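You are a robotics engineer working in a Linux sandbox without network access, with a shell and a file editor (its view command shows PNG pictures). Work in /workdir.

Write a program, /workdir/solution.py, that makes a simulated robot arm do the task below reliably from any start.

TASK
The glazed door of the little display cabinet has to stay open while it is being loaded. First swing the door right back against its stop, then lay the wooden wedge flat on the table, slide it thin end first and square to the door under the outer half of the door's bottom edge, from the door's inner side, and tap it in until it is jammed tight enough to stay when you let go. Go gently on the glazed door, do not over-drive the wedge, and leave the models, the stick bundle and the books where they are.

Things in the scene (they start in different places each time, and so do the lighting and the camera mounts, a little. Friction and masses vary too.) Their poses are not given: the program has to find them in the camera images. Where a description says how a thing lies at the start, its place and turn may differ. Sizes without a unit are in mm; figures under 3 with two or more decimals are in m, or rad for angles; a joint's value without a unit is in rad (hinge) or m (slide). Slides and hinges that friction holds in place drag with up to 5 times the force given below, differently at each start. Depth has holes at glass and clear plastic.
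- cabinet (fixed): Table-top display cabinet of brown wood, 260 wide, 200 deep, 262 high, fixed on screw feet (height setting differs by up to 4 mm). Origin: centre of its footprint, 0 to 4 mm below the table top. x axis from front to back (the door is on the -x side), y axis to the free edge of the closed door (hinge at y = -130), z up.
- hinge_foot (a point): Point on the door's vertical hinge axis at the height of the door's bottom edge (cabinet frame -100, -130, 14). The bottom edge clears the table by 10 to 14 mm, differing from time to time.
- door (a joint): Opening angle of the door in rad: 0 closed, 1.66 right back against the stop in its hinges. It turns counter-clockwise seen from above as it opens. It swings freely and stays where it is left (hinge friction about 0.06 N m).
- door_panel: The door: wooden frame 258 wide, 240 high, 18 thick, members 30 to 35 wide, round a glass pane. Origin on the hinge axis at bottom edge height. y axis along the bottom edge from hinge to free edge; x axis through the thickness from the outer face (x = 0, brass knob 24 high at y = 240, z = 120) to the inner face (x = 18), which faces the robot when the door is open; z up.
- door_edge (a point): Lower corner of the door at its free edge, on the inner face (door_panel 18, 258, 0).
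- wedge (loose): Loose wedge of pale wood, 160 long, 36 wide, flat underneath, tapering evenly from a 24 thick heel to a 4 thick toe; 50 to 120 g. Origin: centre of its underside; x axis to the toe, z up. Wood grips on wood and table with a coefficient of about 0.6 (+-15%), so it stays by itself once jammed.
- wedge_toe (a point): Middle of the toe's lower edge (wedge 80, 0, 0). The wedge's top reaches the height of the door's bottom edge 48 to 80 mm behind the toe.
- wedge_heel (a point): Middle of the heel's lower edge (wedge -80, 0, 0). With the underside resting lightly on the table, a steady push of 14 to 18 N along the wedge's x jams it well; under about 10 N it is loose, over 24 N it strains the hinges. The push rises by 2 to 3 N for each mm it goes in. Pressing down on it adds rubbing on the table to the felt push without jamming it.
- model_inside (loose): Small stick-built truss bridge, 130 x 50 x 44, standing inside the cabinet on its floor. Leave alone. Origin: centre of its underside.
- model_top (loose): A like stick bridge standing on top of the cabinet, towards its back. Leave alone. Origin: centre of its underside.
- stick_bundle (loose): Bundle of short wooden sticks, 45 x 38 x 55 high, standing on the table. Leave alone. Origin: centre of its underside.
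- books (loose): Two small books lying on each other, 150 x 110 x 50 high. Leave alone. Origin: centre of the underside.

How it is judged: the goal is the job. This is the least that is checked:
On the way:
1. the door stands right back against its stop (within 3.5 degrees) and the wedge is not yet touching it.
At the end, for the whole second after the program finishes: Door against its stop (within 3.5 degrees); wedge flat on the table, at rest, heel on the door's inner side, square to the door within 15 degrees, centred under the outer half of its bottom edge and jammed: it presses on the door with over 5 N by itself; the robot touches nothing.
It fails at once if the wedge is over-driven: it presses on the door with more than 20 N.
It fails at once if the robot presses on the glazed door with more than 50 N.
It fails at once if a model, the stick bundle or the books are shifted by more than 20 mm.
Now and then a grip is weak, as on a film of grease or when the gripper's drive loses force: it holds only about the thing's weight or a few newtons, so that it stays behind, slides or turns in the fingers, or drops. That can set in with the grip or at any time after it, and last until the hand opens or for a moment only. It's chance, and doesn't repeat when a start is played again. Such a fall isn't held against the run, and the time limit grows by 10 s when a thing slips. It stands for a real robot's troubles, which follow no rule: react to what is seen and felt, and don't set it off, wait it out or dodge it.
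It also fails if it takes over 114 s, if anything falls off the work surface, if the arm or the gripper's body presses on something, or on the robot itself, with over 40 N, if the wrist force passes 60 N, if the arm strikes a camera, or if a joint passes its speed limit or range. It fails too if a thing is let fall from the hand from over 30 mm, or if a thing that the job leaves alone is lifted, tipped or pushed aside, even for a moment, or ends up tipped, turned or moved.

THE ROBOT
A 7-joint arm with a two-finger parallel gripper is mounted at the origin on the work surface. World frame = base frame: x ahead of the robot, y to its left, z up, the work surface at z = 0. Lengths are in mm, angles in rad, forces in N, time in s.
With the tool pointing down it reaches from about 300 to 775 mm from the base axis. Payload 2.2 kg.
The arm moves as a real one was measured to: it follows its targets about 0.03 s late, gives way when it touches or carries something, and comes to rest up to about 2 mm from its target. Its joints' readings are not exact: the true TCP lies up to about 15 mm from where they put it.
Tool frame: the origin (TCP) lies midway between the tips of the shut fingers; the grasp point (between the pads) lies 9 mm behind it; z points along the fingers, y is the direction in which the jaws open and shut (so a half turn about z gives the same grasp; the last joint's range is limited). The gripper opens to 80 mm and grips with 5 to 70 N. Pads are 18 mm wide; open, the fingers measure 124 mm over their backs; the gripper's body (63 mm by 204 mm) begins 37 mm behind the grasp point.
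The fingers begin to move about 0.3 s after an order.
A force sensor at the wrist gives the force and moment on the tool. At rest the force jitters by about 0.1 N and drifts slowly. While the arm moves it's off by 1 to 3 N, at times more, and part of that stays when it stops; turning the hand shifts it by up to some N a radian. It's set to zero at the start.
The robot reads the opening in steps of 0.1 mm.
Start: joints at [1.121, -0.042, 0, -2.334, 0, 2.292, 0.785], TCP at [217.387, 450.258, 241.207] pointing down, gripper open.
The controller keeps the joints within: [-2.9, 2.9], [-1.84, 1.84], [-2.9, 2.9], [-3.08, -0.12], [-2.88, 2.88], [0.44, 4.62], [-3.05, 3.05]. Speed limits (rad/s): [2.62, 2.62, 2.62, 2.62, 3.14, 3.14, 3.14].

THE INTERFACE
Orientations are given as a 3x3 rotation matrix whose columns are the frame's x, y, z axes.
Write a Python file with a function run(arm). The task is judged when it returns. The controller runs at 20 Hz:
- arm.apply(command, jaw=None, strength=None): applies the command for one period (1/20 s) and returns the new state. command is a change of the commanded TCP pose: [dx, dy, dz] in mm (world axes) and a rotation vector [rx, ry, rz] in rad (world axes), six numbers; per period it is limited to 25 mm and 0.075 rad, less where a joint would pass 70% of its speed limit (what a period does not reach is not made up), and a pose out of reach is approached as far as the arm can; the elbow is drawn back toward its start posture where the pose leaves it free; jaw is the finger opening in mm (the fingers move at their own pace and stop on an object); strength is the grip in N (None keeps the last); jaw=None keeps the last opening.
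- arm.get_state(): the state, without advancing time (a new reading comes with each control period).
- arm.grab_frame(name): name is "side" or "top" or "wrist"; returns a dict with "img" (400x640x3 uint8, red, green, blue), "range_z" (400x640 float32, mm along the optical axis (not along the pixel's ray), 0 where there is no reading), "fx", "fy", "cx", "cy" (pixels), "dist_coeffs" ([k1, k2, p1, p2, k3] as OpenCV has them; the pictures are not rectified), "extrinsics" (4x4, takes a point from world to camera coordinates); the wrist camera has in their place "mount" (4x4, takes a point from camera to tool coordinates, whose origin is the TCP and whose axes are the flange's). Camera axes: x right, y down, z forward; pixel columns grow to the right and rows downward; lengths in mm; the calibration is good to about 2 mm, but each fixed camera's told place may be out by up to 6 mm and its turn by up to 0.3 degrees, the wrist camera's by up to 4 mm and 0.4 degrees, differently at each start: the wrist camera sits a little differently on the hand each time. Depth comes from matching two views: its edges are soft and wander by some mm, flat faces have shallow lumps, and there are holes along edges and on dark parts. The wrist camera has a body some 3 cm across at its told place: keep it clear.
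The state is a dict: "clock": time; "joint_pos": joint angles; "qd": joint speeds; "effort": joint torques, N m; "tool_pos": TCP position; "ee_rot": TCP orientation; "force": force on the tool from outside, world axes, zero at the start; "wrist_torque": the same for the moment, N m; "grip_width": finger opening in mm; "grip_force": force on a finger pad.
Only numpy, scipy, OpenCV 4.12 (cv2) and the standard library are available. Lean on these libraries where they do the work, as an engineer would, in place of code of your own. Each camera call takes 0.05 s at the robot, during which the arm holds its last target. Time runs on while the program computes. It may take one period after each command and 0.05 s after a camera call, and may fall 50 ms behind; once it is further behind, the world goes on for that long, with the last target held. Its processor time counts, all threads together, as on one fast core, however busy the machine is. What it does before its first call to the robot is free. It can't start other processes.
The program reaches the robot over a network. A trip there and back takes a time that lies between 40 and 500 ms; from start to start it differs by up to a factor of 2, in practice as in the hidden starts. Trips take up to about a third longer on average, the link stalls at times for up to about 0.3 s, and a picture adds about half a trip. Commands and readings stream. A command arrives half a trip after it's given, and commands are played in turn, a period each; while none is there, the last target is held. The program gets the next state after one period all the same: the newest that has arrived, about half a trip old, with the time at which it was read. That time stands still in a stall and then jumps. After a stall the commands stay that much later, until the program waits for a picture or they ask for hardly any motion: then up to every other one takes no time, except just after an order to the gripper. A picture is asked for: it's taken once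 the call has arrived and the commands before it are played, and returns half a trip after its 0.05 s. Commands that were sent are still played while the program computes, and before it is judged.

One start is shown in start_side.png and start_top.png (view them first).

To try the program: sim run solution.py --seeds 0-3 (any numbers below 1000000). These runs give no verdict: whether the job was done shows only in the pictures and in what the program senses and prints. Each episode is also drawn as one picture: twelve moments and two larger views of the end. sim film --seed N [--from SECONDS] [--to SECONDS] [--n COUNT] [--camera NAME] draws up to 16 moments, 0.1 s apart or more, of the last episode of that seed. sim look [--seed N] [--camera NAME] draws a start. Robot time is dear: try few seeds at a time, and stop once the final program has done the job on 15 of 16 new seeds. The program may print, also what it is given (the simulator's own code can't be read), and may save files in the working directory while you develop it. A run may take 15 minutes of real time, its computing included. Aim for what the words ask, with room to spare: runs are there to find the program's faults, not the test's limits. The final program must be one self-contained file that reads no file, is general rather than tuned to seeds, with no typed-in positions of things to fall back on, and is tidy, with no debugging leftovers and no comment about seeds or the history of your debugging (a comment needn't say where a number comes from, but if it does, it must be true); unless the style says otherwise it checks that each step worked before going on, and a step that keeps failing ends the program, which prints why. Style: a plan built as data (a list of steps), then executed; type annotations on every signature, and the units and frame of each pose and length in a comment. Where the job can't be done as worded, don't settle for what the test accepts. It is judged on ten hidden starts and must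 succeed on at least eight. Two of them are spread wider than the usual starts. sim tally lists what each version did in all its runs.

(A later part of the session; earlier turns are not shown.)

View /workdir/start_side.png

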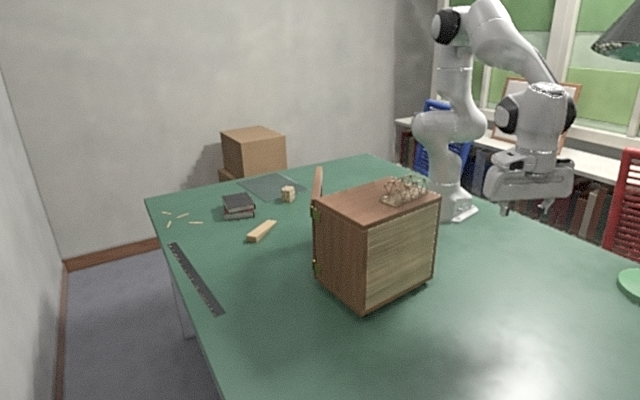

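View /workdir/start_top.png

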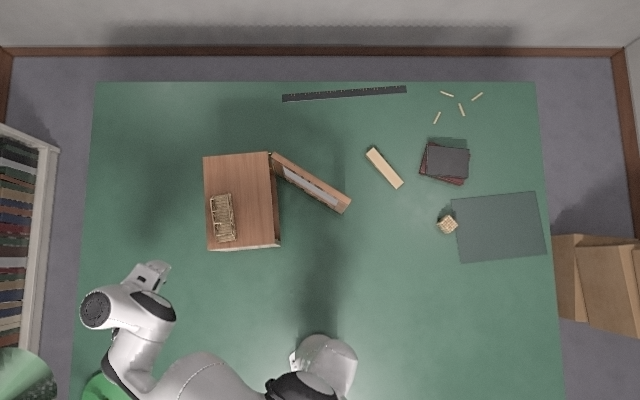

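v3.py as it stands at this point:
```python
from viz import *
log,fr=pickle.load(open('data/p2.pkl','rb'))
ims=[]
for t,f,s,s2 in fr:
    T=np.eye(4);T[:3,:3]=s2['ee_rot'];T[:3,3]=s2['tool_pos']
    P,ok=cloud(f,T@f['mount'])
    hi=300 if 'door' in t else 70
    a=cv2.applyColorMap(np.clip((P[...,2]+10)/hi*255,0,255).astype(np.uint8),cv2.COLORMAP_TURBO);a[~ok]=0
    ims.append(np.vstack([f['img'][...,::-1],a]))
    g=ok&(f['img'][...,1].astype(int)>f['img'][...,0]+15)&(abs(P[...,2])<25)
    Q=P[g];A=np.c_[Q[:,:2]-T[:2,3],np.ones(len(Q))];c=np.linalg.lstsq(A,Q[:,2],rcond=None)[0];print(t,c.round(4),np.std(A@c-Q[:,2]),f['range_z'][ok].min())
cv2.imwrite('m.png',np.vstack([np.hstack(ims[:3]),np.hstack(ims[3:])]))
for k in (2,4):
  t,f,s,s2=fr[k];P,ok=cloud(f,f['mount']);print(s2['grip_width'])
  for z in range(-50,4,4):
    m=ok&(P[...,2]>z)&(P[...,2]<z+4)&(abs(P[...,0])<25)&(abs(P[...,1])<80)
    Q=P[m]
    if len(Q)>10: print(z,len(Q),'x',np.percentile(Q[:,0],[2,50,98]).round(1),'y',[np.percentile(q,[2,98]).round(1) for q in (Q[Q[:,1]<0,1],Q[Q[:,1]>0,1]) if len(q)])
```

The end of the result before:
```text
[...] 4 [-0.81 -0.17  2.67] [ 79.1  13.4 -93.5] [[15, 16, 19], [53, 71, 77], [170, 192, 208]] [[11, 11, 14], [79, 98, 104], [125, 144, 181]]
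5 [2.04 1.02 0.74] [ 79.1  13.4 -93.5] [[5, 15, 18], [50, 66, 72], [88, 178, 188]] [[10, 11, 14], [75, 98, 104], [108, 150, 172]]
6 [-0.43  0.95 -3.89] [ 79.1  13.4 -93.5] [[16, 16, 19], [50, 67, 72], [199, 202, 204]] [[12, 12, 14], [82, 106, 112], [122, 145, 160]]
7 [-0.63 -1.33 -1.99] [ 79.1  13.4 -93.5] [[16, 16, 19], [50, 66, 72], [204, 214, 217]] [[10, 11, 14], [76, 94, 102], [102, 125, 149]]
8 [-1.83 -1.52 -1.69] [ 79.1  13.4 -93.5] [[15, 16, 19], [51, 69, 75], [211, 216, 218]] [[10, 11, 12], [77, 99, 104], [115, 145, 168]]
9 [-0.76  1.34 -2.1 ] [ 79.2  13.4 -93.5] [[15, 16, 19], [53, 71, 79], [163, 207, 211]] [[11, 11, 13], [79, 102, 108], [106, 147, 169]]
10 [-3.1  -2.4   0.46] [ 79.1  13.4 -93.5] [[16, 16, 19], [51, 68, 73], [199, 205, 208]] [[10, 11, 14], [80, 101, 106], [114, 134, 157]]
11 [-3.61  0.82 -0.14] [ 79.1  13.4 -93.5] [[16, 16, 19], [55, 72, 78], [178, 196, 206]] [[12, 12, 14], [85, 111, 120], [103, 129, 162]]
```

```bash
cd /workdir; cat > solution.py <<'E'
"""Swing the cabinet's glazed door against its stop and jam the wooden wedge under it.

Units: mm, rad, N and s throughout.
Table frame: x and y of the robot's base frame, z up from the table top.
Hand pose: [x, y, z, yaw] of the TCP in the table frame; the tool points down and yaw is the
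heading of its x axis, on which side the wrist camera sits.
Door frame: origin on the hinge axis, x through the door to its inner side, y to its free edge.
"""
import itertools
from collections import Counter
from typing import Any, Callable, NamedTuple, Optional

import cv2
import numpy as np
from scipy.optimize import least_squares
from scipy.spatial import cKDTree
from scipy.spatial.transform import Rotation

Array = np.ndarray

# The things (mm, rad).
CARCASS_DEPTH, CABINET_WIDTH = 182.0, 260.0  # the cabinet without its door
CABINET_HEIGHT = 310.0                       # over the table, with the model on top
DOOR_WIDTH, DOOR_THICKNESS, KNOB_HEIGHT = 258.0, 18.0, 24.0
DOOR_TOP = 254.0                             # over the table, at most
DOOR_STOP = 1.66
WEDGE_LENGTH, WEDGE_WIDTH, HEEL_HEIGHT, TOE_HEIGHT = 160.0, 36.0, 24.0, 4.0
WOOD_FRICTION = 0.6

# The robot (mm, rad, s, N).
PERIOD = 0.05
SPEED, TURN_SPEED, RAMP_PERIODS = 320.0, 1.35, 7
WRIST_MIDDLE, WRIST_RANGE = 0.785, 2.88      # usable range of hand yaw minus the hand's bearing
REACH = (320.0, 740.0)                       # from the base axis
PAD_HALF_WIDTH, PAD_HEIGHT = 9.0, 18.0       # along tool x; from the fingertip up
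BUMP_FORCE = 22.0
# Boxes [x0, x1, y0, y1, underside] about the TCP, solid from their underside up. x follows the
# hand's yaw in HAND_BOXES (body, camera, flange) and points away from the base in WRIST_BOXES.
HAND_BOXES = [(-32, 32, -102, 102, 46), (0, 97, -32, 32, 72), (-46, 46, -90, 90, 98)]
WRIST_BOXES = [(-90, 48, -60, 60, 152), (-185, -30, -70, 135, 152)]

# The job (mm over the table or in the door frame, rad, N).
SAFE_HEIGHT, DOOR_LOOK_HEIGHT, SEARCH_HEIGHT, LOOK_HEIGHT = 345.0, 325.0, 260.0, 110.0
DOOR_PUSH_HEIGHT, DOOR_PUSH_Y = 231.0, 222.0
LEAST_DOOR_ANGLE = 0.28                      # still lets the fingers in behind the door
CARRY_HEIGHTS = (20.0, 80.0)                 # of the wedge's underside: round or over the clutter
WEDGE_Y = 195.0                              # middle of the door's outer half
FREE_DEPTH, FULL_DEPTH = 34.0, 100.0         # toe past the inner face: still free; surely jammed
HEEL_PUSH_HEIGHT, PUSH_JAW, OPEN_JAW = 6.0, 6.0, 66.0
GRIP_FORCE = 45.0
JAM_FORCE, JAM_TOLERANCE = 16.3, 1.3
SQUARE_TOLERANCE = np.radians(10.0)
ATTEMPTS = 3


class StepFailed(Exception):
    """A step did not have its effect; the message says what was seen or felt."""


def require(condition: bool, reason: str) -> None:
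    if not condition:
        raise StepFailed(reason)


# ---------------------------------------------------------------- geometry

def unit(heading: float) -> Array:
    return np.array([np.cos(heading), np.sin(heading)])


def axes(heading: float) -> Array:
    """Rows: the x and y axes, in the table frame, of a frame with this heading."""
    return np.array([unit(heading), unit(heading + np.pi / 2)])


def wrap(angle: Any) -> Any:
    return (angle + np.pi) % (2 * np.pi) - np.pi


def hand_pose(xy: Array, z: float, heading: float) -> Array:
    """Hand pose whose yaw is the turn of `heading` nearest to the middle of the wrist's range."""
    middle = np.arctan2(xy[1], xy[0]) + WRIST_MIDDLE
    return np.array([xy[0], xy[1], z, middle + wrap(heading - middle)])


def at_height(pose: Array, z: float) -> Array:
    return np.array([pose[0], pose[1], z, pose[3]])


def reachable(poses: Array) -> Array:
    """For each hand pose: whether it is within the arm's reach and the wrist's range."""
    radius = np.hypot(poses[..., 0], poses[..., 1])
    twist = poses[..., 3] - np.arctan2(poses[..., 1], poses[..., 0]) - WRIST_MIDDLE
    return (radius > REACH[0]) & (radius < REACH[1]) & (np.abs(twist) < WRIST_RANGE)


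def duration(change: Array, speed: float = SPEED) -> Array:
    """Time (s) that changes of hand pose take at `speed` (mm/s)."""
    return np.hypot(np.linalg.norm(change[..., :3], axis=-1) / speed, change[..., 3] / TURN_SPEED)


def wedge_thickness(from_heel: Any) -> Any:
    return HEEL_HEIGHT - (HEEL_HEIGHT - TOE_HEIGHT) * from_heel / WEDGE_LENGTH


class Wedge(NamedTuple):
    heel: Array     # middle of the heel's lower edge: xy, table frame
    heading: float  # from heel to toe

    def point(self, from_heel: float) -> Array:
        return self.heel + from_heel * unit(self.heading)

    def local(self, xy: Array) -> Array:
        """Table xy as distance from the heel and distance from the centre line."""
        return (xy - self.heel) @ axes(self.heading).T

    def corners(self) -> Array:
        """The eight corners, table frame."""
        return np.array([[*(self.heel + np.array([x, y]) @ axes(self.heading)), z]
                         for x in (0.0, WEDGE_LENGTH) for y in (-WEDGE_WIDTH / 2, WEDGE_WIDTH / 2)
                         for z in (0.0, wedge_thickness(x))])


class Cabinet(NamedTuple):
    hinge: Array  # xy, table frame
    yaw: float    # heading from the cabinet's front to its back
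    angle: float  # the door's opening

    @property
    def inward(self) -> float:
        """Heading of the door frame's x axis."""
        return self.yaw + self.angle

    def opened(self, angle: float) -> "Cabinet":
        return self._replace(angle=angle)

    def from_door(self, xy: Any) -> Array:
        return self.hinge + np.asarray(xy) @ axes(self.inward)

    def to_door(self, xy: Array) -> Array:
        return (xy - self.hinge) @ axes(self.inward).T

    def near_door(self, xy: Array, margin: float) -> Array:
        x, y = self.to_door(xy).T
        return ((np.abs(x - DOOR_THICKNESS / 2) < DOOR_THICKNESS / 2 + margin)
                & (np.abs(y - DOOR_WIDTH / 2) < DOOR_WIDTH / 2 + margin))

    def near_carcass(self, xy: Array, margin: float) -> Array:
        x, y = self.opened(0.0).to_door(xy).T
        return ((np.abs(x - DOOR_THICKNESS - CARCASS_DEPTH / 2) < CARCASS_DEPTH / 2 + margin)
                & (np.abs(y - CABINET_WIDTH / 2) < CABINET_WIDTH / 2 + margin))

    def door_posts(self) -> Array:
        """The door and its knob as posts: rows of x, y and top, table frame."""
        faces = itertools.product((0.0, DOOR_THICKNESS), np.linspace(0.0, DOOR_WIDTH, 16))
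        local = np.array([(x, y, DOOR_TOP) for x, y in faces] + [(-KNOB_HEIGHT, 240.0, 150.0)])
        return np.c_[self.from_door(local[:, :2]), local[:, 2]]

    def sweep_posts(self) -> Array:
        """Posts wherever the door passes on its way to the stop."""
        angles = np.linspace(self.angle, DOOR_STOP, 16)
        return np.vstack([self.opened(angle).door_posts() for angle in angles])

    def posts(self) -> Array:
        """The door and the carcass as posts."""
        x = np.linspace(DOOR_THICKNESS, DOOR_THICKNESS + CARCASS_DEPTH, 7)
        grid = list(itertools.product(x, np.linspace(0.0, CABINET_WIDTH, 9)))
        carcass = np.c_[self.opened(0.0).from_door(grid), np.full(len(grid), CABINET_HEIGHT)]
        return np.vstack([self.door_posts(), carcass])


def box_gaps(poses: Array, headings: Array, boxes: list, posts: Array) -> Array:
    """For each pose, the least gap (mm) between the boxes placed there and the posts."""
    poses, headings, posts = (a.astype(np.float32) for a in (poses, headings, posts))
    dx, dy, dz = (posts[None, :, k] - poses[:, k, None] for k in range(3))
    cos, sin = np.cos(headings)[:, None], np.sin(headings)[:, None]
    x, y = dx * cos + dy * sin, dy * cos - dx * sin
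    gaps = np.full(len(poses), np.inf)
    for x0, x1, y0, y1, underside in np.array(boxes, np.float32):
        aside = np.sqrt((x - x.clip(x0, x1)) ** 2 + (y - y.clip(y0, y1)) ** 2)
        gaps = np.minimum(gaps, np.maximum(aside, underside - dz).min(axis=1))
    return gaps


def clearance(poses: Array, jaw: float, posts: Array, load: tuple = ()) -> Array:
    """For each hand pose, the least gap (mm) between the robot, with its load's boxes, and the posts."""
    fingers = [(-12, 12, -jaw / 2 - back, jaw / 2 + back, z) for back, z in ((15, 0), (22, 20), (27, 28))]
    return np.minimum(box_gaps(poses, poses[:, 3], fingers + HAND_BOXES + list(load), posts),
                      box_gaps(poses, np.arctan2(poses[:, 1], poses[:, 0]), WRIST_BOXES, posts))


# ---------------------------------------------------------------- seeing

def disc(diameter: int) -> Array:
    return cv2.getStructuringElement(cv2.MORPH_ELLIPSE, (diameter, diameter))


def morph(mask: Array, operation: int, diameter: int) -> Array:
    return cv2.morphologyEx(mask.astype(np.uint8), operation, disc(diameter)) > 0


def pixel_rays(frame: dict) -> Array:
    """Each pixel's ray in camera coordinates, scaled to z = 1."""
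    rows, columns = frame["range_z"].shape
    matrix = np.array([[frame["fx"], 0, frame["cx"]], [0, frame["fy"], frame["cy"]], [0, 0, 1]])
    pixels = np.stack(np.meshgrid(np.arange(columns), np.arange(rows)), -1).astype(np.float32)
    rays = cv2.undistortPoints(pixels.reshape(-1, 1, 2), matrix, np.asarray(frame["dist_coeffs"], float))
    return np.dstack([rays.reshape(rows, columns, 2), np.ones((rows, columns), np.float32)])


def back_project(frame: dict, rays: Array, camera: Array) -> Array:
    """Each pixel's point in the frame to which the 4x4 `camera` takes camera coordinates."""
    return cv2.transform(rays * frame["range_z"][..., None], camera[:3])


def calibrate_mount(frame: dict, rays: Array, jaw: float) -> Array:
    """The wrist camera's mount (4x4, camera to tool), shifted so that it sees the open pads where they are."""
    mount = np.array(frame["mount"], float)
    points = back_project(frame, rays, mount)[frame["range_z"] > 0]
    points = points[(np.abs(points) < (20, 70, 45)).all(axis=1)]
    error = np.zeros(3)  # tool frame
    for _ in range(3):
        x, y, z = (points - error).T
        behind_face = np.abs(y) - jaw / 2
        front = x[(x > 3) & (z > -16) & (z < -7) & (behind_face > 3) & (behind_face < 11)]
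        ledge = z[(np.abs(x) < 5) & (z > -30) & (z < -12) & (behind_face > 1.5) & (behind_face < 5.5)]
        sides = y[(x > 5) & (z > -30) & (z < -10)]
        left, right = sides[sides > 0], sides[sides < 0]
        if min(len(front), len(ledge), len(left), len(right)) < 20:
            return mount
        error += (np.median(front) - PAD_HALF_WIDTH, (np.percentile(left, 3) + np.percentile(right, 97)) / 2,
                  np.median(ledge) + PAD_HEIGHT)
    mount[:3, 3] -= error.clip(-5.0, 5.0)
    return mount


class View:
    """One picture as points in the table frame, levelled about `pivot` (base frame) on the table it shows."""

    def __init__(self, frame: dict, rays: Array, camera: Array, pivot: Array) -> None:
        self.rays, self.focal = rays, frame["fx"]
        self.valid = frame["range_z"] > 0
        red, green = (frame["img"][..., k].astype(np.int16) for k in (0, 1))
        hue, saturation, _ = cv2.split(cv2.cvtColor(frame["img"], cv2.COLOR_RGB2HSV))
        self.green = green >= red
        self.wood = (red > green + 2) & (hue > 5) & (hue < 30) & (saturation > 25)

        table = back_project(frame, rays, camera)[::4, ::4][(self.valid & self.green)[::4, ::4]]
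        table = table[np.abs(table[:, 2]) < 35] - pivot
        require(len(table) > 300, "the table is not in view")
        design, inside = np.c_[table[:, :2], np.ones(len(table))], np.ones(len(table), bool)
        for _ in range(4):
            plane = np.linalg.lstsq(design[inside], table[inside, 2], rcond=None)[0]
            misfit = np.abs(design @ plane - table[:, 2])
            inside = misfit <= 3 * np.median(misfit)
        self.table_z = pivot[2] + plane[2]  # the table's height in the base frame
        level = np.eye(4)
        level[:3, :3] = Rotation.from_rotvec([-plane[1], plane[0], 0.0]).as_matrix()
        level[:3, 3] = pivot - level[:3, :3] @ pivot - (0.0, 0.0, self.table_z)
        self.camera = level @ camera  # 4x4, camera to table frame
        self.points = back_project(frame, rays, self.camera)
        self.height = self.points[..., 2]

    def between(self, low: float, high: float) -> Array:
        return self.valid & (self.height > low) & (self.height < high)

    def without(self, mask: Array, unwanted: Callable[[Array], Array]) -> Array:
        """The mask less the pixels whose table xy is unwanted."""
        kept = mask.copy()
        kept[mask] = ~unwanted(self.points[mask][:, :2])
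        return kept


def find_cabinet(view: View) -> Cabinet:
    """The cabinet from the rectangle of its top, with the hinge at the corner from which the door juts out."""
    cell = 2.0
    xy = view.points[view.wood & view.between(DOOR_TOP - 14, CABINET_HEIGHT + 10)][:, :2]
    xy = xy[np.hypot(*xy.T) < REACH[1] + CABINET_WIDTH]
    require(len(xy) > 500, "no cabinet in view")
    origin = xy.min(axis=0) - 40 * cell
    index = np.rint((xy - origin) / cell).astype(int)
    plan = np.zeros(index.max(axis=0) + 40, bool)
    plan[tuple(index.T)] = True
    top = morph(morph(plan, cv2.MORPH_CLOSE, 9), cv2.MORPH_OPEN, 25)
    contours, _ = cv2.findContours(top.astype(np.uint8), cv2.RETR_EXTERNAL, cv2.CHAIN_APPROX_NONE)
    require(len(contours) > 0, "no cabinet top in view")
    outline = max(contours, key=cv2.contourArea)[:, 0, ::-1] * cell + origin
    centre, size, degrees = cv2.minAreaRect(outline.astype(np.float32))
    require(abs(max(size) - CABINET_WIDTH) < 35 and abs(min(size) - CARCASS_DEPTH) < 35,
            "the cabinet's top has the wrong size")
    half = np.array([CARCASS_DEPTH, CABINET_WIDTH]) / 2
    fit = least_squares(lambda p: (np.abs((outline - p[:2]) @ axes(p[2]).T) - half).max(axis=1),
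                        [*centre, np.radians(degrees) + (np.pi / 2 if size[0] > size[1] else 0.0)],
                        loss="soft_l1", x_scale=(1, 1, 0.01)).x
    to_hinge = -half - (DOOR_THICKNESS, 0.0)
    options = [Cabinet(fit[:2] + to_hinge @ axes(yaw), yaw, angle)
               for yaw in (fit[2], fit[2] + np.pi) for angle in np.arange(0.0, DOOR_STOP + 0.05, 0.03)]
    outside = xy[~options[0].near_carcass(xy, 12.0)]
    rough = max(options, key=lambda option: option.near_door(outside, 3.0).sum())
    return find_door(view, rough)


def find_door(view: View, guess: Cabinet) -> Cabinet:
    """The guess with its hinge and angle corrected by the door's top edge."""
    xy = view.points[view.wood & view.between(DOOR_TOP - 16, DOOR_TOP + 8)][:, :2]
    xy = xy[~guess.near_carcass(xy, 28.0) & guess.near_door(xy, 40.0)]
    for _ in range(2):
        x, y = guess.to_door(xy).T
        require(len(y) > 80, "the door's top edge is not in view")
        tip = np.percentile(y, 99.7)
        slices = [(y > start) & (y <= start + 12) for start in np.arange(tip - 198, tip - 12, 12)]
        middles = np.array([(y[s].mean(), *np.percentile(x[s], (4, 96))) for s in slices if s.sum() > 8])
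        middles = middles.reshape(-1, 3)
        middles = middles[np.abs(middles[:, 2] - middles[:, 1] - DOOR_THICKNESS) < 7]
        require(len(middles) >= 5, "too little of the door's top edge is in view")
        slope, offset = np.polyfit(middles[:, 0], middles[:, 1:].mean(axis=1), 1)
        hinge_y = tip - DOOR_WIDTH
        guess = Cabinet(guess.from_door([offset + slope * hinge_y - DOOR_THICKNESS / 2, hinge_y]),
                        guess.yaw, guess.angle - np.arctan(slope))
        xy = xy[guess.near_door(xy, 8.0)]
    return guess


def fit_outline(view: View, rays: Array, guess: Wedge) -> tuple[float, Wedge]:
    """The wedge, lying flat, whose silhouette best meets these rays, and its mean misfit (mm)."""
    to_camera = np.linalg.inv(view.camera)
    distance = np.linalg.norm(view.camera[:3, 3] - (*guess.heel, 0.0))

    def misfit(p: Array) -> Array:
        seen = Wedge(p[:2], p[2]).corners() @ to_camera[:3, :3].T + to_camera[:3, 3]
        seen = seen[:, :2] / seen[:, 2:]
        hull = seen[cv2.convexHull(seen.astype(np.float32), returnPoints=False)[:, 0]]
        edges = np.roll(hull, -1, axis=0) - hull
        normals = edges[:, ::-1] * (1, -1) / np.linalg.norm(edges, axis=1, keepdims=True)
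        outside = (rays[:, :2] @ normals.T - (hull * normals).sum(axis=1)).max(axis=1)
        return np.r_[outside * distance, 0.02 * (p[:2] - guess.heel)]

    fit = least_squares(misfit, [*guess.heel, guess.heading], loss="soft_l1", x_scale=(1, 1, 0.01), max_nfev=30)
    return float(np.abs(fit.fun).mean()), Wedge(fit.x[:2], fit.x[2])


def find_wedge(view: View, cabinet: Cabinet) -> Optional[Wedge]:
    """The low wooden strip of the wedge's width: its slope tells heel from toe, its silhouette the pose."""
    mask = view.without(view.wood & view.between(-10.0, HEEL_HEIGHT + 8),
                        lambda xy: cabinet.near_door(xy, 9.0) | cabinet.near_carcass(xy, 20.0))
    mask = morph(morph(mask, cv2.MORPH_CLOSE, 3), cv2.MORPH_OPEN, 3)
    count, labels, stats, _ = cv2.connectedComponentsWithStats(mask.astype(np.uint8))
    open_table = view.green & ~morph(view.between(HEEL_HEIGHT + 10, np.inf), cv2.MORPH_DILATE, 5)
    beside_table = morph(open_table, cv2.MORPH_DILATE, 5)
    found = []
    for label in (k for k in range(1, count) if stats[k, cv2.CC_STAT_AREA] > 80):
        blob = labels == label
        points = view.points[blob & view.valid].astype(float)
        centre = points[:, :2].mean(axis=0)
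        axis = np.linalg.eigh(np.cov(points[:, :2].T))[1][:, 1]
        slope = np.polyfit((points[:, :2] - centre) @ axis, points[:, 2], 1)[0]
        heading = np.arctan2(axis[1], axis[0]) + (np.pi if slope > 0 else 0.0)
        low, high = np.percentile((points[:, :2] - centre) @ axes(heading).T, (1, 99), axis=0)
        length, width = high - low
        rays = view.rays[blob & beside_table & ~morph(blob, cv2.MORPH_ERODE, 3)]
        if not (50 < length < 185 and 18 < width < 55 and 0.04 < abs(slope) < 0.25 and len(rays) > 30):
            continue
        misfit, wedge = min((fit_outline(view, rays[::1 + len(rays) // 200],
                                         Wedge(centre + start * unit(heading), heading))
                             for start in (low[0], high[0] - WEDGE_LENGTH)), key=lambda fit: fit[0])
        if misfit < 4.0:
            found.append((length, wedge))
    return max(found, key=lambda item: item[0])[1] if found else None


def find_clutter(view: View, cabinet: Cabinet, wedge: Wedge) -> Array:
    """The other low things on the table as posts: rows of x, y and top, table frame."""
    def known(xy: Array) -> Array:
        on_wedge = np.abs(wedge.local(xy) - (WEDGE_LENGTH / 2, 0)) < (WEDGE_LENGTH / 2 + 8, WEDGE_WIDTH / 2 + 8)
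        out_of_play = np.abs(np.hypot(*xy.T) - np.mean(REACH)) > 330
        return on_wedge.all(axis=1) | out_of_play | cabinet.near_door(xy, 35.0) | cabinet.near_carcass(xy, 35.0)

    beside_tall = morph(view.between(75.0, np.inf), cv2.MORPH_DILATE, 13)
    mask = morph(view.without(view.between(14.0, 75.0) & ~beside_tall, known), cv2.MORPH_CLOSE, 3)
    mask = morph(mask, cv2.MORPH_OPEN, 5) & view.valid
    smooth = cv2.medianBlur(np.where(view.valid, view.height, 0).astype(np.float32), 5)
    posts = np.c_[view.points[mask][:, :2], smooth[mask]]
    posts = posts[np.argsort(-posts[:, 2])]
    cells = np.floor(posts[:, :2] / 7.0) @ (1, 1000)
    return posts[np.unique(cells, return_index=True)[1]]


# ---------------------------------------------------------------- the robot

class Robot:
    """Moves the downward-pointing hand in the table frame, feels with it and takes pictures."""

    def __init__(self, arm: Any) -> None:
        self.arm = arm
        self.state = arm.get_state()
        self.table_z = 0.0  # the table's height in the base frame, as last seen from the wrist
        self.target = hand_pose(self.state["tool_pos"], self.state["tool_pos"][2], self.heading())  # base frame
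        self.jaw = float(self.state["grip_width"])
        self.rays: dict[str, Array] = {}
        frame = self.grab("wrist")
        self.mount = calibrate_mount(frame, self.rays["wrist"], self.jaw)

    @property
    def pose(self) -> Array:
        """The commanded hand pose."""
        return self.target - (0.0, 0.0, self.table_z, 0.0)

    def heading(self) -> float:
        return float(np.arctan2(self.state["ee_rot"][1][0], self.state["ee_rot"][0][0]))

    def holds_wedge(self) -> bool:
        return self.jaw == 0.0 and abs(self.state["grip_width"] - WEDGE_WIDTH) < 4.0

    def step(self, change: Array) -> None:
        """One control period with this change of hand pose."""
        self.state = self.arm.apply([*change[:3], 0.0, 0.0, change[3]], jaw=self.jaw, strength=GRIP_FORCE)
        self.target = self.target + change

    def grab(self, camera: str) -> dict:
        """A picture. It is taken after the commands sent so far, so the state is up to date too."""
        frame = self.arm.grab_frame(camera)
        self.state = self.arm.get_state()
        if camera not in self.rays:
            self.rays[camera] = pixel_rays(frame)
        return frame

    def settle(self, camera: str = "wrist") -> dict:
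        """Let the arm come to rest; returns the picture taken then."""
        for _ in range(2):
            self.step(np.zeros(4))
        return self.grab(camera)

    def rest_force(self) -> Array:
        """The force on the tool at rest (N, base frame)."""
        self.settle()
        forces = []
        for _ in range(3):
            self.step(np.zeros(4))
            forces.append(self.state["force"])
        return np.mean(forces, axis=0)

    def look(self, camera: str = "wrist") -> View:
        """A levelled view. The wrist camera's also corrects the table's height and any lost motion."""
        frame = self.settle(camera)
        if camera != "wrist":
            placement = np.linalg.inv(frame["extrinsics"])
            return View(frame, self.rays[camera], placement, placement[:3, 3])
        tool = np.eye(4)
        tool[:3, :3], tool[:3, 3] = self.state["ee_rot"], self.state["tool_pos"]
        lost = np.r_[tool[:3, 3] - self.target[:3], wrap(self.heading() - self.target[3])]
        if np.linalg.norm(lost[:3]) > 4.0 or abs(lost[3]) > 0.02:
            self.target = self.target + lost
        view = View(frame, self.rays[camera], tool @ self.mount, tool[:3, 3])
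        self.table_z = view.table_z
        return view

    def set_jaw(self, opening: float) -> None:
        """Order an opening (mm) and wait until the fingers are there or stand still on something."""
        self.jaw = opening
        began, widths = self.state["clock"], {}
        while abs(self.state["grip_width"] - opening) > 1.5:
            self.step(np.zeros(4))
            widths[self.state["clock"]] = self.state["grip_width"]
            recent = list(widths.values())[-4:]
            waited = self.state["clock"] - began
            stopped = len(recent) == 4 and np.ptp(recent) < 0.25 and self.state["grip_force"] > 1.0
            if (stopped and waited > 0.9) or waited > 3.0:
                break

    def move(self, *waypoints: Array, speed: float = SPEED, carrying: bool = False) -> None:
        """Go through these hand poses at `speed` (mm/s) with soft ends and rounded corners."""
        path = np.array([self.pose, *waypoints])
        times = np.r_[0.0, np.cumsum(duration(np.diff(path, axis=0), speed) + 1e-6)]
        ticks = np.linspace(0.0, times[-1], int(times[-1] / PERIOD) + 2)
        ramp = np.ones(min(RAMP_PERIODS, len(ticks) + 1))
        changes = np.array([np.convolve(np.diff(np.interp(ticks, times, axis)), ramp / len(ramp))
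                            for axis in path.T]).T
        start_force = np.array(self.state["force"])
        for count, change in enumerate(changes, 1):
            self.step(change)
            if np.linalg.norm(self.state["force"]) > np.linalg.norm(start_force) + BUMP_FORCE:
                for back in changes[:count][::-1][:12]:
                    self.step(-back)
                raise StepFailed("the hand bumped into something")
            require(not carrying or self.holds_wedge(), "the wedge slipped from the fingers")

    def shift(self, offset: Array, speed: float = SPEED) -> None:
        """Move by this xyz offset (mm, table frame)."""
        self.move(self.pose + (*offset, 0.0), speed=speed)

    def feel(self, direction: Array, reach: float, force: float) -> bool:
        """Advance along a unit xyz direction until resisted with `force` (N); False if `reach` (mm) is not enough.

        The target never runs more than a few mm ahead of the last reported position, which bounds
        the overshoot however late the readings come.
        """
        lead, slowest, fastest = 4.0, 0.05, 0.9  # mm; mm per period
        free = self.rest_force()
        start, sent = np.array(self.state["tool_pos"]), 0.0
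        while sent < reach:
            if (free - self.state["force"]) @ direction > force:
                if (free - self.rest_force()) @ direction > 0.8 * force:
                    return True
            moved = (self.state["tool_pos"] - start) @ direction
            advance = float(np.clip(moved + lead - sent, slowest, fastest))
            self.step(np.r_[advance * direction, 0.0])
            sent += advance
        return bool((free - self.rest_force()) @ direction > 0.8 * force)


# ---------------------------------------------------------------- planning

class Grasp(NamedTuple):
    from_heel: float  # TCP along the wedge
    height: float     # TCP over the wedge's underside
    turn: float       # hand yaw minus the wedge's heading: pi with the camera over the heel, else 0
    jaw: float        # opening on the way down

    def pose(self, wedge: Wedge) -> Array:
        return hand_pose(wedge.point(self.from_heel), self.height, wedge.heading + self.turn)

    def load(self) -> tuple:
        """The held wedge as a box about the TCP."""
        ends = np.cos(self.turn) * np.array([-self.from_heel, WEDGE_LENGTH - self.from_heel])
        return ((ends.min(), ends.max(), -WEDGE_WIDTH / 2, WEDGE_WIDTH / 2, -self.height),)


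def plan_grasp(wedge: Wedge, posts: Array, turns: tuple = (np.pi, 0.0)) -> tuple[float, Grasp]:
    """The grasp across the wedge with the best mix of clearance and hold, and its clearance (mm)."""
    best = (-np.inf, 0.0, Grasp(45.0, 4.0, turns[0], OPEN_JAW))
    for jaw in (OPEN_JAW, 54.0, 45.0):
        grasps = [Grasp(from_heel, height, turn, jaw) for from_heel in np.arange(15.0, 106.0, 10.0)
                  for height in (4.0, 7.0, 10.0, 13.0) for turn in turns
                  if wedge_thickness(from_heel) - height > 6.5]
        poses = np.array([grasp.pose(wedge) for grasp in grasps])
        gaps = clearance(poses, jaw, posts) * reachable(poses)
        for grasp, gap in zip(grasps, gaps):
            score = (2 * min(gap, 7.0) + 0.5 * min(gap, 22.0) - 0.05 * abs(grasp.from_heel - 50.0)
                     - 0.35 * grasp.height + 0.12 * jaw + (3.0 if grasp.turn else 0.0))
            if gap > 0 and score > best[0]:
                best = (score, float(gap), grasp)
    return best[1:]


def plan_carry(start: Array, goal: Array, grasp: Grasp, posts: Array) -> list[Array]:
    """Hand poses that take the held wedge from above `start` to above `goal`, as low as the things allow."""
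    grid = itertools.product(np.arange(350.0, 651.0, 60.0), np.arange(-320.0, 101.0, 60.0))
    places = [start[:2], (start[:2] + goal[:2]) / 2, *grid]
    for lift in CARRY_HEIGHTS:
        first, last = (at_height(pose, grasp.height + lift) for pose in (start, goal))
        needed = min(clearance(np.array([first, last]), WEDGE_WIDTH, posts, grasp.load()).min() - 2.0, 14.0)
        vias = [np.array([*xy, first[2], yaw]) for xy in places for yaw in np.linspace(start[3], goal[3], 3)]
        vias.sort(key=lambda via: duration(via - first) + duration(last - via))
        best_cost, best_via = np.inf, None
        for via in vias:
            time = duration(via - first) + duration(last - via)
            if time > best_cost:
                break
            poses = np.vstack([np.linspace(a, b, int(duration(b - a) / 0.1) + 2) for a, b in ((first, via), (via, last))])
            if not reachable(poses).all():
                continue
            gaps = clearance(poses, WEDGE_WIDTH, posts, grasp.load())
            cost = time + 0.4 * (np.clip(1 - gaps / 40.0, 0, 1) ** 2).sum()
            if gaps.min() > max(needed, 1.0) and cost < best_cost:
                best_cost, best_via = cost, via
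        if best_via is not None:
            return [first, best_via, last]
    raise StepFailed("there is no free way to carry the wedge")


# ---------------------------------------------------------------- the job

class Job:
    """What is known about the scene, and the actions and checks that the plan is made of."""

    def __init__(self, robot: Robot) -> None:
        self.robot = robot
        view = robot.look("top")
        self.cabinet = find_cabinet(view)
        wedge = find_wedge(view, self.cabinet) or find_wedge(robot.look("side"), self.cabinet)
        require(wedge is not None, "no wedge in view")
        self.wedge = wedge
        self.clutter = find_clutter(view, self.cabinet, wedge)
        self.grasp = plan_grasp(wedge, self.posts())[1]
        self.door_seen_from_wrist = False
        self.tap_pose = robot.pose  # hand pose at the deepest push on the heel so far
        self.push = 0.0             # the push (N) felt there
        self.met_depth = 0.0        # the toe's depth (mm) when the wedge first met the door

    def posts(self) -> Array:
        return np.vstack([self.cabinet.posts(), self.clutter])

    def travel(self, goal: Array) -> None:
        """Take the empty hand to a pose: straight if that is free, otherwise over the top of everything."""
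        start = self.robot.pose
        line = np.linspace(start, goal, int(duration(goal - start) / 0.08) + 2)
        gaps = clearance(line, 80.0, self.posts())
        if gaps.min() > min(35.0, gaps[0] - 3.0, gaps[-1] - 3.0) and gaps.min() > 0:
            self.robot.move(goal)
        else:
            self.robot.move(at_height(start, SAFE_HEIGHT), at_height(goal, SAFE_HEIGHT), goal)

    def recover(self) -> None:
        """After a failed step: put down what is held, lift the hand clear and find the wedge again."""
        if self.robot.holds_wedge():
            self.put_down()
        self.robot.jaw = max(self.robot.jaw, 45.0)
        self.robot.move(at_height(self.robot.pose, max(self.robot.pose[2], SEARCH_HEIGHT)))
        self.robot.set_jaw(OPEN_JAW)
        self.wedge = (find_wedge(self.robot.look(), self.cabinet)
                      or find_wedge(self.robot.look("top"), self.cabinet) or self.wedge)

    # The door.

    def beside_door(self, angle: float, x: float, z: float, y: float = DOOR_PUSH_Y) -> Array:
        """Hand pose at x, y in the frame of a door at this angle, the camera on the door's outer side."""
        door = self.cabinet.opened(angle)
        return hand_pose(door.from_door([x, y]), z, door.inward + np.pi)

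    def look_at_door(self) -> None:
        """Measure the door from above. The first time, this carries the cabinet over into the arm's own readings."""
        known = self.cabinet
        self.cabinet = find_door(self.robot.look(), known)
        if not self.door_seen_from_wrist:
            self.cabinet = Cabinet(self.cabinet.hinge, self.cabinet.inward - known.angle, known.angle)
            self.door_seen_from_wrist = True

    def swing_door(self, angle: float, to_stop: bool) -> None:
        """Push the door's top rail round to this angle with the shut fingers, and rise to look at it."""
        robot, sense = self.robot, 1.0 if to_stop else -1.0
        x = DOOR_THICKNESS / 2 + sense * (DOOR_THICKNESS / 2 + PAD_HALF_WIDTH)
        robot.jaw = 0.0
        self.travel(self.beside_door(self.cabinet.angle, 45.0, SAFE_HEIGHT, 190.0))
        self.look_at_door()
        now = self.cabinet.angle
        entry = now - sense * (min(0.09, (now - 0.11) / 2) if to_stop else 0.09)
        require(entry > 0.12, "the door is too nearly shut to reach behind it")
        robot.move(self.beside_door(entry, x, DOOR_TOP + 40))
        robot.move(self.beside_door(entry, x, DOOR_PUSH_HEIGHT), speed=110.0)
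        end = angle - 0.07 if to_stop else angle
        if sense * (end - now) > 0:
            robot.move(self.beside_door(now, x, DOOR_PUSH_HEIGHT), speed=45.0)
            robot.move(*(self.beside_door(a, x, DOOR_PUSH_HEIGHT) for a in np.linspace(now, end, 20)), speed=110.0)
        onward = -sense * np.r_[unit(self.cabinet.opened(angle).inward), 0.0]
        met_stop = to_stop and robot.feel(onward, 45.0, 4.5)
        robot.shift(-14.0 * onward, speed=70.0)
        self.cabinet = self.cabinet.opened(angle)
        robot.move(at_height(robot.pose, DOOR_LOOK_HEIGHT - 20), self.beside_door(angle, 50.0, DOOR_LOOK_HEIGHT, 190.0))
        robot.jaw = OPEN_JAW
        require(met_stop or not to_stop, "the door's stop was not felt")

    def open_door(self) -> None:
        self.swing_door(DOOR_STOP, to_stop=True)

    def check_door_open(self) -> str:
        self.look_at_door()
        require(self.cabinet.angle > DOOR_STOP - 0.055, f"the door stands at only {self.cabinet.angle:.2f} rad")
        return f"door at {self.cabinet.angle:.3f} rad"

    def roomy_door_angle(self) -> float:
        """The widest door angle, up to the present one, that leaves the hand room at the wedge."""
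        angles = [*np.arange(self.cabinet.angle, LEAST_DOOR_ANGLE, -0.12), min(self.cabinet.angle, LEAST_DOOR_ANGLE)]
        return next((a for a in angles if plan_grasp(self.wedge, self.cabinet.opened(a).posts())[0] > 20.0), angles[-1])

    def ease_door(self) -> None:
        self.swing_door(max(self.roomy_door_angle() - 0.08, LEAST_DOOR_ANGLE), to_stop=False)

    def check_room(self) -> str:
        self.look_at_door()
        gap = plan_grasp(self.wedge, self.cabinet.posts())[0]
        require(gap > 5.0, "the door still keeps the hand from the wedge")
        return f"door at {self.cabinet.angle:.2f} rad, {gap:.0f} mm from the hand at the wedge"

    # Fetching the wedge.

    def wedge_in_the_way(self) -> bool:
        """Whether the door would hit the wedge, or once open keep the hand from it."""
        pose = np.array([self.grasp.pose(self.wedge)])
        swept = box_gaps(pose, pose[:, 3], list(self.grasp.load()), self.cabinet.sweep_posts())[0] < 18.0
        return bool(swept or plan_grasp(self.wedge, self.cabinet.opened(DOOR_STOP).posts())[0] < 15.0)

    def look_at_wedge(self) -> View:
        view = self.robot.look()
        wedge = find_wedge(view, self.cabinet)
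        require(wedge is not None, "no flat-lying wedge under the wrist camera")
        self.wedge = wedge
        return view

    def refresh_clutter(self, view: View) -> None:
        """Replace the posts that this wrist view shows anew."""
        fresh = find_clutter(view, self.cabinet, self.wedge)
        keep = np.linalg.norm(self.clutter[:, :2] - self.robot.pose[:2], axis=1) > 125.0
        if len(fresh):
            keep &= cKDTree(fresh[:, :2]).query(self.clutter[:, :2])[0] > 30.0
        self.clutter = np.vstack([self.clutter[keep], fresh])

    def grip_wedge(self) -> None:
        robot = self.robot
        robot.jaw = OPEN_JAW
        self.grasp = plan_grasp(self.wedge, self.posts())[1]
        self.travel(at_height(self.grasp.pose(self.wedge), LOOK_HEIGHT))
        self.refresh_clutter(self.look_at_wedge())
        gap, self.grasp = plan_grasp(self.wedge, self.posts())
        require(gap > 1.5, "there is no room for the fingers at the wedge")
        pose = self.grasp.pose(self.wedge)
        if abs(pose[3] - robot.pose[3]) > 0.5:
            self.travel(at_height(pose, LOOK_HEIGHT))
            self.refresh_clutter(self.look_at_wedge())
            gap, self.grasp = plan_grasp(self.wedge, self.posts(), (self.grasp.turn,))
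            require(gap > 1.5, "there is no room for the fingers at the wedge")
            pose = self.grasp.pose(self.wedge)
        robot.set_jaw(self.grasp.jaw)
        robot.move(at_height(pose, 75.0))
        robot.move(pose, speed=90.0)
        robot.set_jaw(0.0)

    def check_grip(self) -> str:
        width = self.robot.state["grip_width"]
        require(self.robot.holds_wedge(), f"the fingers shut to {width:.1f} mm, not on the wedge")
        return f"{width:.1f} mm between the pads, {self.grasp.from_heel:.0f} mm from the heel"

    def toe_depth(self) -> float:
        """How far (mm) the toe has passed the door's inner face."""
        return DOOR_THICKNESS - self.cabinet.to_door(self.wedge.point(WEDGE_LENGTH))[0]

    def carry_to(self, goal: Wedge) -> None:
        """Carry the held wedge to where it would lie as `goal`, and lay it down there."""
        robot = self.robot
        under_door = any(self.cabinet.near_door(self.wedge.point(s), 12.0) for s in np.arange(0, WEDGE_LENGTH + 1, 10))
        if under_door and self.toe_depth() < FULL_DEPTH + 10:
            robot.shift(np.r_[-(self.toe_depth() + 30.0) * unit(self.wedge.heading), 0.0], speed=60.0)
        lifted, via, last = plan_carry(robot.pose, self.grasp.pose(goal), self.grasp, self.posts())
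        robot.move(lifted, speed=80.0, carrying=True)
        robot.move(via, speed=220.0, carrying=True)
        robot.move(last, speed=220.0, carrying=True)
        self.wedge = goal
        self.put_down()

    def put_down(self) -> None:
        """Lower the held wedge until the table bears it, and let go."""
        robot = self.robot
        robot.move(at_height(robot.pose, min(robot.pose[2], self.grasp.height + 7.0)), speed=70.0)
        require(robot.feel(np.array([0.0, 0.0, -1.0]), 20.0, 2.5), "the table was not felt under the wedge")
        robot.shift(np.array([0.0, 0.0, 1.5]), speed=20.0)
        robot.set_jaw(54.0)
        robot.jaw = OPEN_JAW

    def park_wedge(self) -> None:
        """Lay the wedge on the nearest free spot outside the door's sweep."""
        heading = self.cabinet.opened(DOOR_STOP).inward + np.pi
        grid = itertools.product(np.arange(300.0, 601.0, 30.0), np.arange(-420.0, 121.0, 30.0))
        spots = [Wedge(np.array(xy), heading) for xy in grid]
        poses = np.array([self.grasp.pose(spot) for spot in spots])
        posts = np.vstack([self.posts(), self.cabinet.sweep_posts()])
        gaps = clearance(poses, OPEN_JAW, posts, self.grasp.load()) * reachable(poses)
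        distance = np.linalg.norm(poses[:, :2] - self.robot.pose[:2], axis=1)
        self.carry_to(spots[np.argmax(np.minimum(gaps, 50.0) - 0.04 * distance)])
        self.robot.move(at_height(self.robot.pose, LOOK_HEIGHT))

    def check_parked(self) -> str:
        self.look_at_wedge()
        require(not self.wedge_in_the_way(), "the wedge is still in the door's way")
        return "clear of the door"

    def lay_wedge(self) -> None:
        """Lay the wedge square to the door, its toe just short of the inner face."""
        heel_x = DOOR_THICKNESS + max(WEDGE_LENGTH + 20.0, self.grasp.from_heel + 130.0)
        self.carry_to(Wedge(self.cabinet.from_door([heel_x, WEDGE_Y]), self.cabinet.inward + np.pi))
        self.robot.move(at_height(self.robot.pose, 60.0), self.behind_heel(-15.0, LOOK_HEIGHT))

    # Driving the wedge.

    def behind_heel(self, distance: float, z: float) -> Array:
        """Hand pose, square to the door, with the pads' side this far (mm) behind the heel."""
        inward = self.cabinet.inward
        return hand_pose(self.wedge.heel + (distance + PAD_HALF_WIDTH) * unit(inward), z, inward)

    def forward(self) -> Array:
        """Unit xyz direction in which the wedge goes under the door."""
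        return -np.r_[unit(self.cabinet.inward), 0.0]

    def check_square(self) -> str:
        """The wedge lies flat and square to the door and points under the door's outer half."""
        self.look_at_wedge()
        skew = wrap(self.wedge.heading - self.cabinet.inward - np.pi)
        y = self.cabinet.to_door(self.wedge.point(WEDGE_LENGTH / 2))[1]
        report = f"skew {np.degrees(skew):.1f} deg, {y:.0f} mm from the hinge, toe {self.toe_depth():.1f} mm in"
        require(abs(skew) < SQUARE_TOLERANCE and abs(y - WEDGE_Y) < 35.0 and -90.0 < self.toe_depth() < FULL_DEPTH,
                "the wedge lies wrong: " + report)
        return report

    def lower_behind_heel(self, pose: Array) -> None:
        """Bring the nearly shut fingers down to this hand pose."""
        self.robot.jaw = PUSH_JAW
        self.robot.move(at_height(pose, 45.0))
        self.robot.set_jaw(PUSH_JAW)
        self.robot.move(pose, speed=90.0)

    def withdraw(self) -> None:
        """Draw back from the heel and rise to look at the wedge."""
        self.robot.shift(-14.0 * self.forward(), speed=60.0)
        self.robot.jaw = OPEN_JAW
        self.robot.move(at_height(self.robot.pose, LOOK_HEIGHT))
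        self.robot.set_jaw(OPEN_JAW)

    def slide_wedge(self) -> None:
        """Push the heel along the table until the wedge's top meets the door's bottom edge."""
        robot, run_up = self.robot, 12.0
        free_travel = max(FREE_DEPTH - self.toe_depth(), -4.0)
        self.lower_behind_heel(self.behind_heel(run_up, HEEL_PUSH_HEIGHT))
        robot.shift((run_up + free_travel) * self.forward(), speed=45.0)
        met = robot.feel(self.forward(), FULL_DEPTH - FREE_DEPTH, 3.5)
        self.tap_pose = robot.pose
        self.withdraw()
        require(met, "the wedge never met the door")

    def check_met(self) -> str:
        report = self.check_square()
        self.met_depth = self.toe_depth()
        require(self.met_depth > FREE_DEPTH, "the wedge stopped short of the door: " + report)
        return report

    def tap_wedge(self) -> None:
        """Tap the heel with strokes that each go a little deeper, until one meets the jamming force."""
        robot, forward = self.robot, self.forward()
        stroke, stiffness = np.r_[14.0 * forward, 0.0], 2.2  # mm; N per mm of target, on the safe side
        self.lower_behind_heel(self.tap_pose - stroke)
        for _ in range(10):
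            free = robot.rest_force()
            robot.move(self.tap_pose, speed=40.0)
            load = robot.rest_force() - free
            self.push = -load @ forward - WOOD_FRICTION * max(load[2], 0.0)
            if self.push > JAM_FORCE - JAM_TOLERANCE or -load @ forward > JAM_FORCE + 4.0:
                break
            robot.move(self.tap_pose - stroke, speed=60.0)
            self.tap_pose = self.tap_pose + np.r_[min((JAM_FORCE - self.push) / stiffness, 3.5) * forward, 0.0]
        self.withdraw()

    def check_jammed(self) -> str:
        require(self.push > JAM_FORCE - 2 * JAM_TOLERANCE, f"the last tap met only {self.push:.1f} N")
        report = self.check_square()
        require(self.toe_depth() > self.met_depth - 1.0, "the wedge backed out: " + report)
        return f"last tap {self.push:.1f} N, {report}"


# ---------------------------------------------------------------- the plan

class Step(NamedTuple):
    name: str
    action: Callable[[], None]
    check: Callable[[], str]  # says what it found, or raises StepFailed
    steps_back: int = 0       # how far back in the plan to start again after a failure


def build_plan(job: Job) -> list[Step]:
    plan = []
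    if job.wedge_in_the_way():
        if job.roomy_door_angle() < job.cabinet.angle:
            plan.append(Step("ease the door away from the wedge", job.ease_door, job.check_room))
        plan += [Step("grip the wedge to clear it away", job.grip_wedge, job.check_grip),
                 Step("park the wedge", job.park_wedge, job.check_parked, steps_back=1)]
    return plan + [
        Step("swing the door to its stop", job.open_door, job.check_door_open),
        Step("grip the wedge", job.grip_wedge, job.check_grip),
        Step("lay the wedge before the door", job.lay_wedge, job.check_square, steps_back=1),
        Step("slide the wedge under the door", job.slide_wedge, job.check_met, steps_back=2),
        Step("tap the wedge tight", job.tap_wedge, job.check_jammed, steps_back=1),
    ]


def execute(job: Job, plan: list[Step]) -> None:
    failures: Counter = Counter()
    index = 0
    while index < len(plan):
        step = plan[index]
        try:
            step.action()
            report = step.check()
            index += 1
        except StepFailed as failure:
            failures[step.name] += 1
            job.recover()
            require(failures[step.name] < ATTEMPTS, f"could not {step.name} in {ATTEMPTS} attempts: {failure}")
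            report = f"FAILED, {failure}"
            index -= step.steps_back
        print(f"{job.robot.state['clock']:5.1f} s  {step.name}: {report}")


def survey(robot: Robot) -> Job:
    for _ in range(ATTEMPTS - 1):
        try:
            return Job(robot)
        except StepFailed as failure:
            print(f"looking again: {failure}")
    return Job(robot)


def run(arm: Any) -> None:
    cv2.setNumThreads(1)
    try:
        job = survey(Robot(arm))
        execute(job, build_plan(job))
        print("Done: the door is wedged open.")
    except StepFailed as failure:
        print(f"Stopped: {failure}")
E
cat > off.py <<'E'
import pickle,time,numpy as np,cv2
from solution import *
np.set_printoptions(precision=1,suppress=True)
class Fake:
    def __init__(s,k): s.st,s.fr=pickle.load(open(f'data/s{k}.pkl','rb'))
    def get_state(s): return s.st
    def apply(s,*a,**k): return s.st
    def grab_frame(s,n): return s.fr[n]
for k in range(12):
    t=time.process_time(); r=Robot(Fake(k)); j=Job(r); t1=time.process_time(); p=build_plan(j); t2=time.process_time()
    ws=find_wedge(r.look('side'),j.cabinet)
    c=j.cabinet; j.cabinet=c.opened(DOOR_STOP)
    gap,g=plan_grasp(j.wedge,j.posts())
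    goal=Wedge(j.cabinet.from_door([198,195]),j.cabinet.inward+np.pi);t3=time.process_time()
    try: path=plan_carry(g.pose(j.wedge),g.pose(goal),g,j.posts())
    except StepFailed as e: path=str(e)
    print(k,c.hinge,round(np.degrees(wrap(c.yaw)),1),round(c.angle,3),'|',j.wedge.heel,round(np.degrees(wrap(j.wedge.heading))),'side',ws and (ws.heel,round(np.degrees(wrap(ws.heading)))),len(j.clutter),len(p),round(gap),np.array(g),np.array(path).tolist() if 0 else [x for x in path] if not isinstance(path,str) else path,'t',np.round([t1-t,t2-t1,time.process_time()-t3],2).tolist())
log,fr=pickle.load(open('data/p2.pkl','rb'))
f=Fake(3);r=Robot(f);j=Job(r)
for t,F,s,s2 in fr[:4]:
    f.fr['wrist']=F;f.st=s;t0=time.process_time();v=r.look();t1=time.process_time()
    print(t,v.table_z,find_wedge(v,j.cabinet),t1-t0,time.process_time()-t1)
    if 'door' in t: print(find_door(v,j.cabinet))
    else: print(len(find_clutter(v,j.cabinet,j.wedge)))
E
OPENBLAS_NUM_THREADS=1 python3 off.py
```

```text
Traceback (most recent call last):
  File "/workdir/off.py", line 10, in <module>
    t=time.process_time(); r=Robot(Fake(k)); j=Job(r); t1=time.process_time(); p=build_plan(j); t2=time.process_time()
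                                               ~~~^^^
  File "/workdir/solution.py", line 579, in __init__
    self.cabinet = find_cabinet(view)
                   ~~~~~~~~~~~~^^^^^^
  File "/workdir/solution.py", line 300, in find_cabinet
    return find_door(view, rough)
  File "/workdir/solution.py", line 315, in find_door
    require(len(middles) >= 5, "too little of the door's top edge is in view")
    ~~~~~~~^^^^^^^^^^^^^^^^^^^^^^^^^^^^^^^^^^^^^^^^^^^^^^^^^^^^^^^^^^^^^^^^^^^
  File "/workdir/solution.py", line 62, in require
    raise StepFailed(reason)
solution.StepFailed: too little of the door's top edge is in view
```

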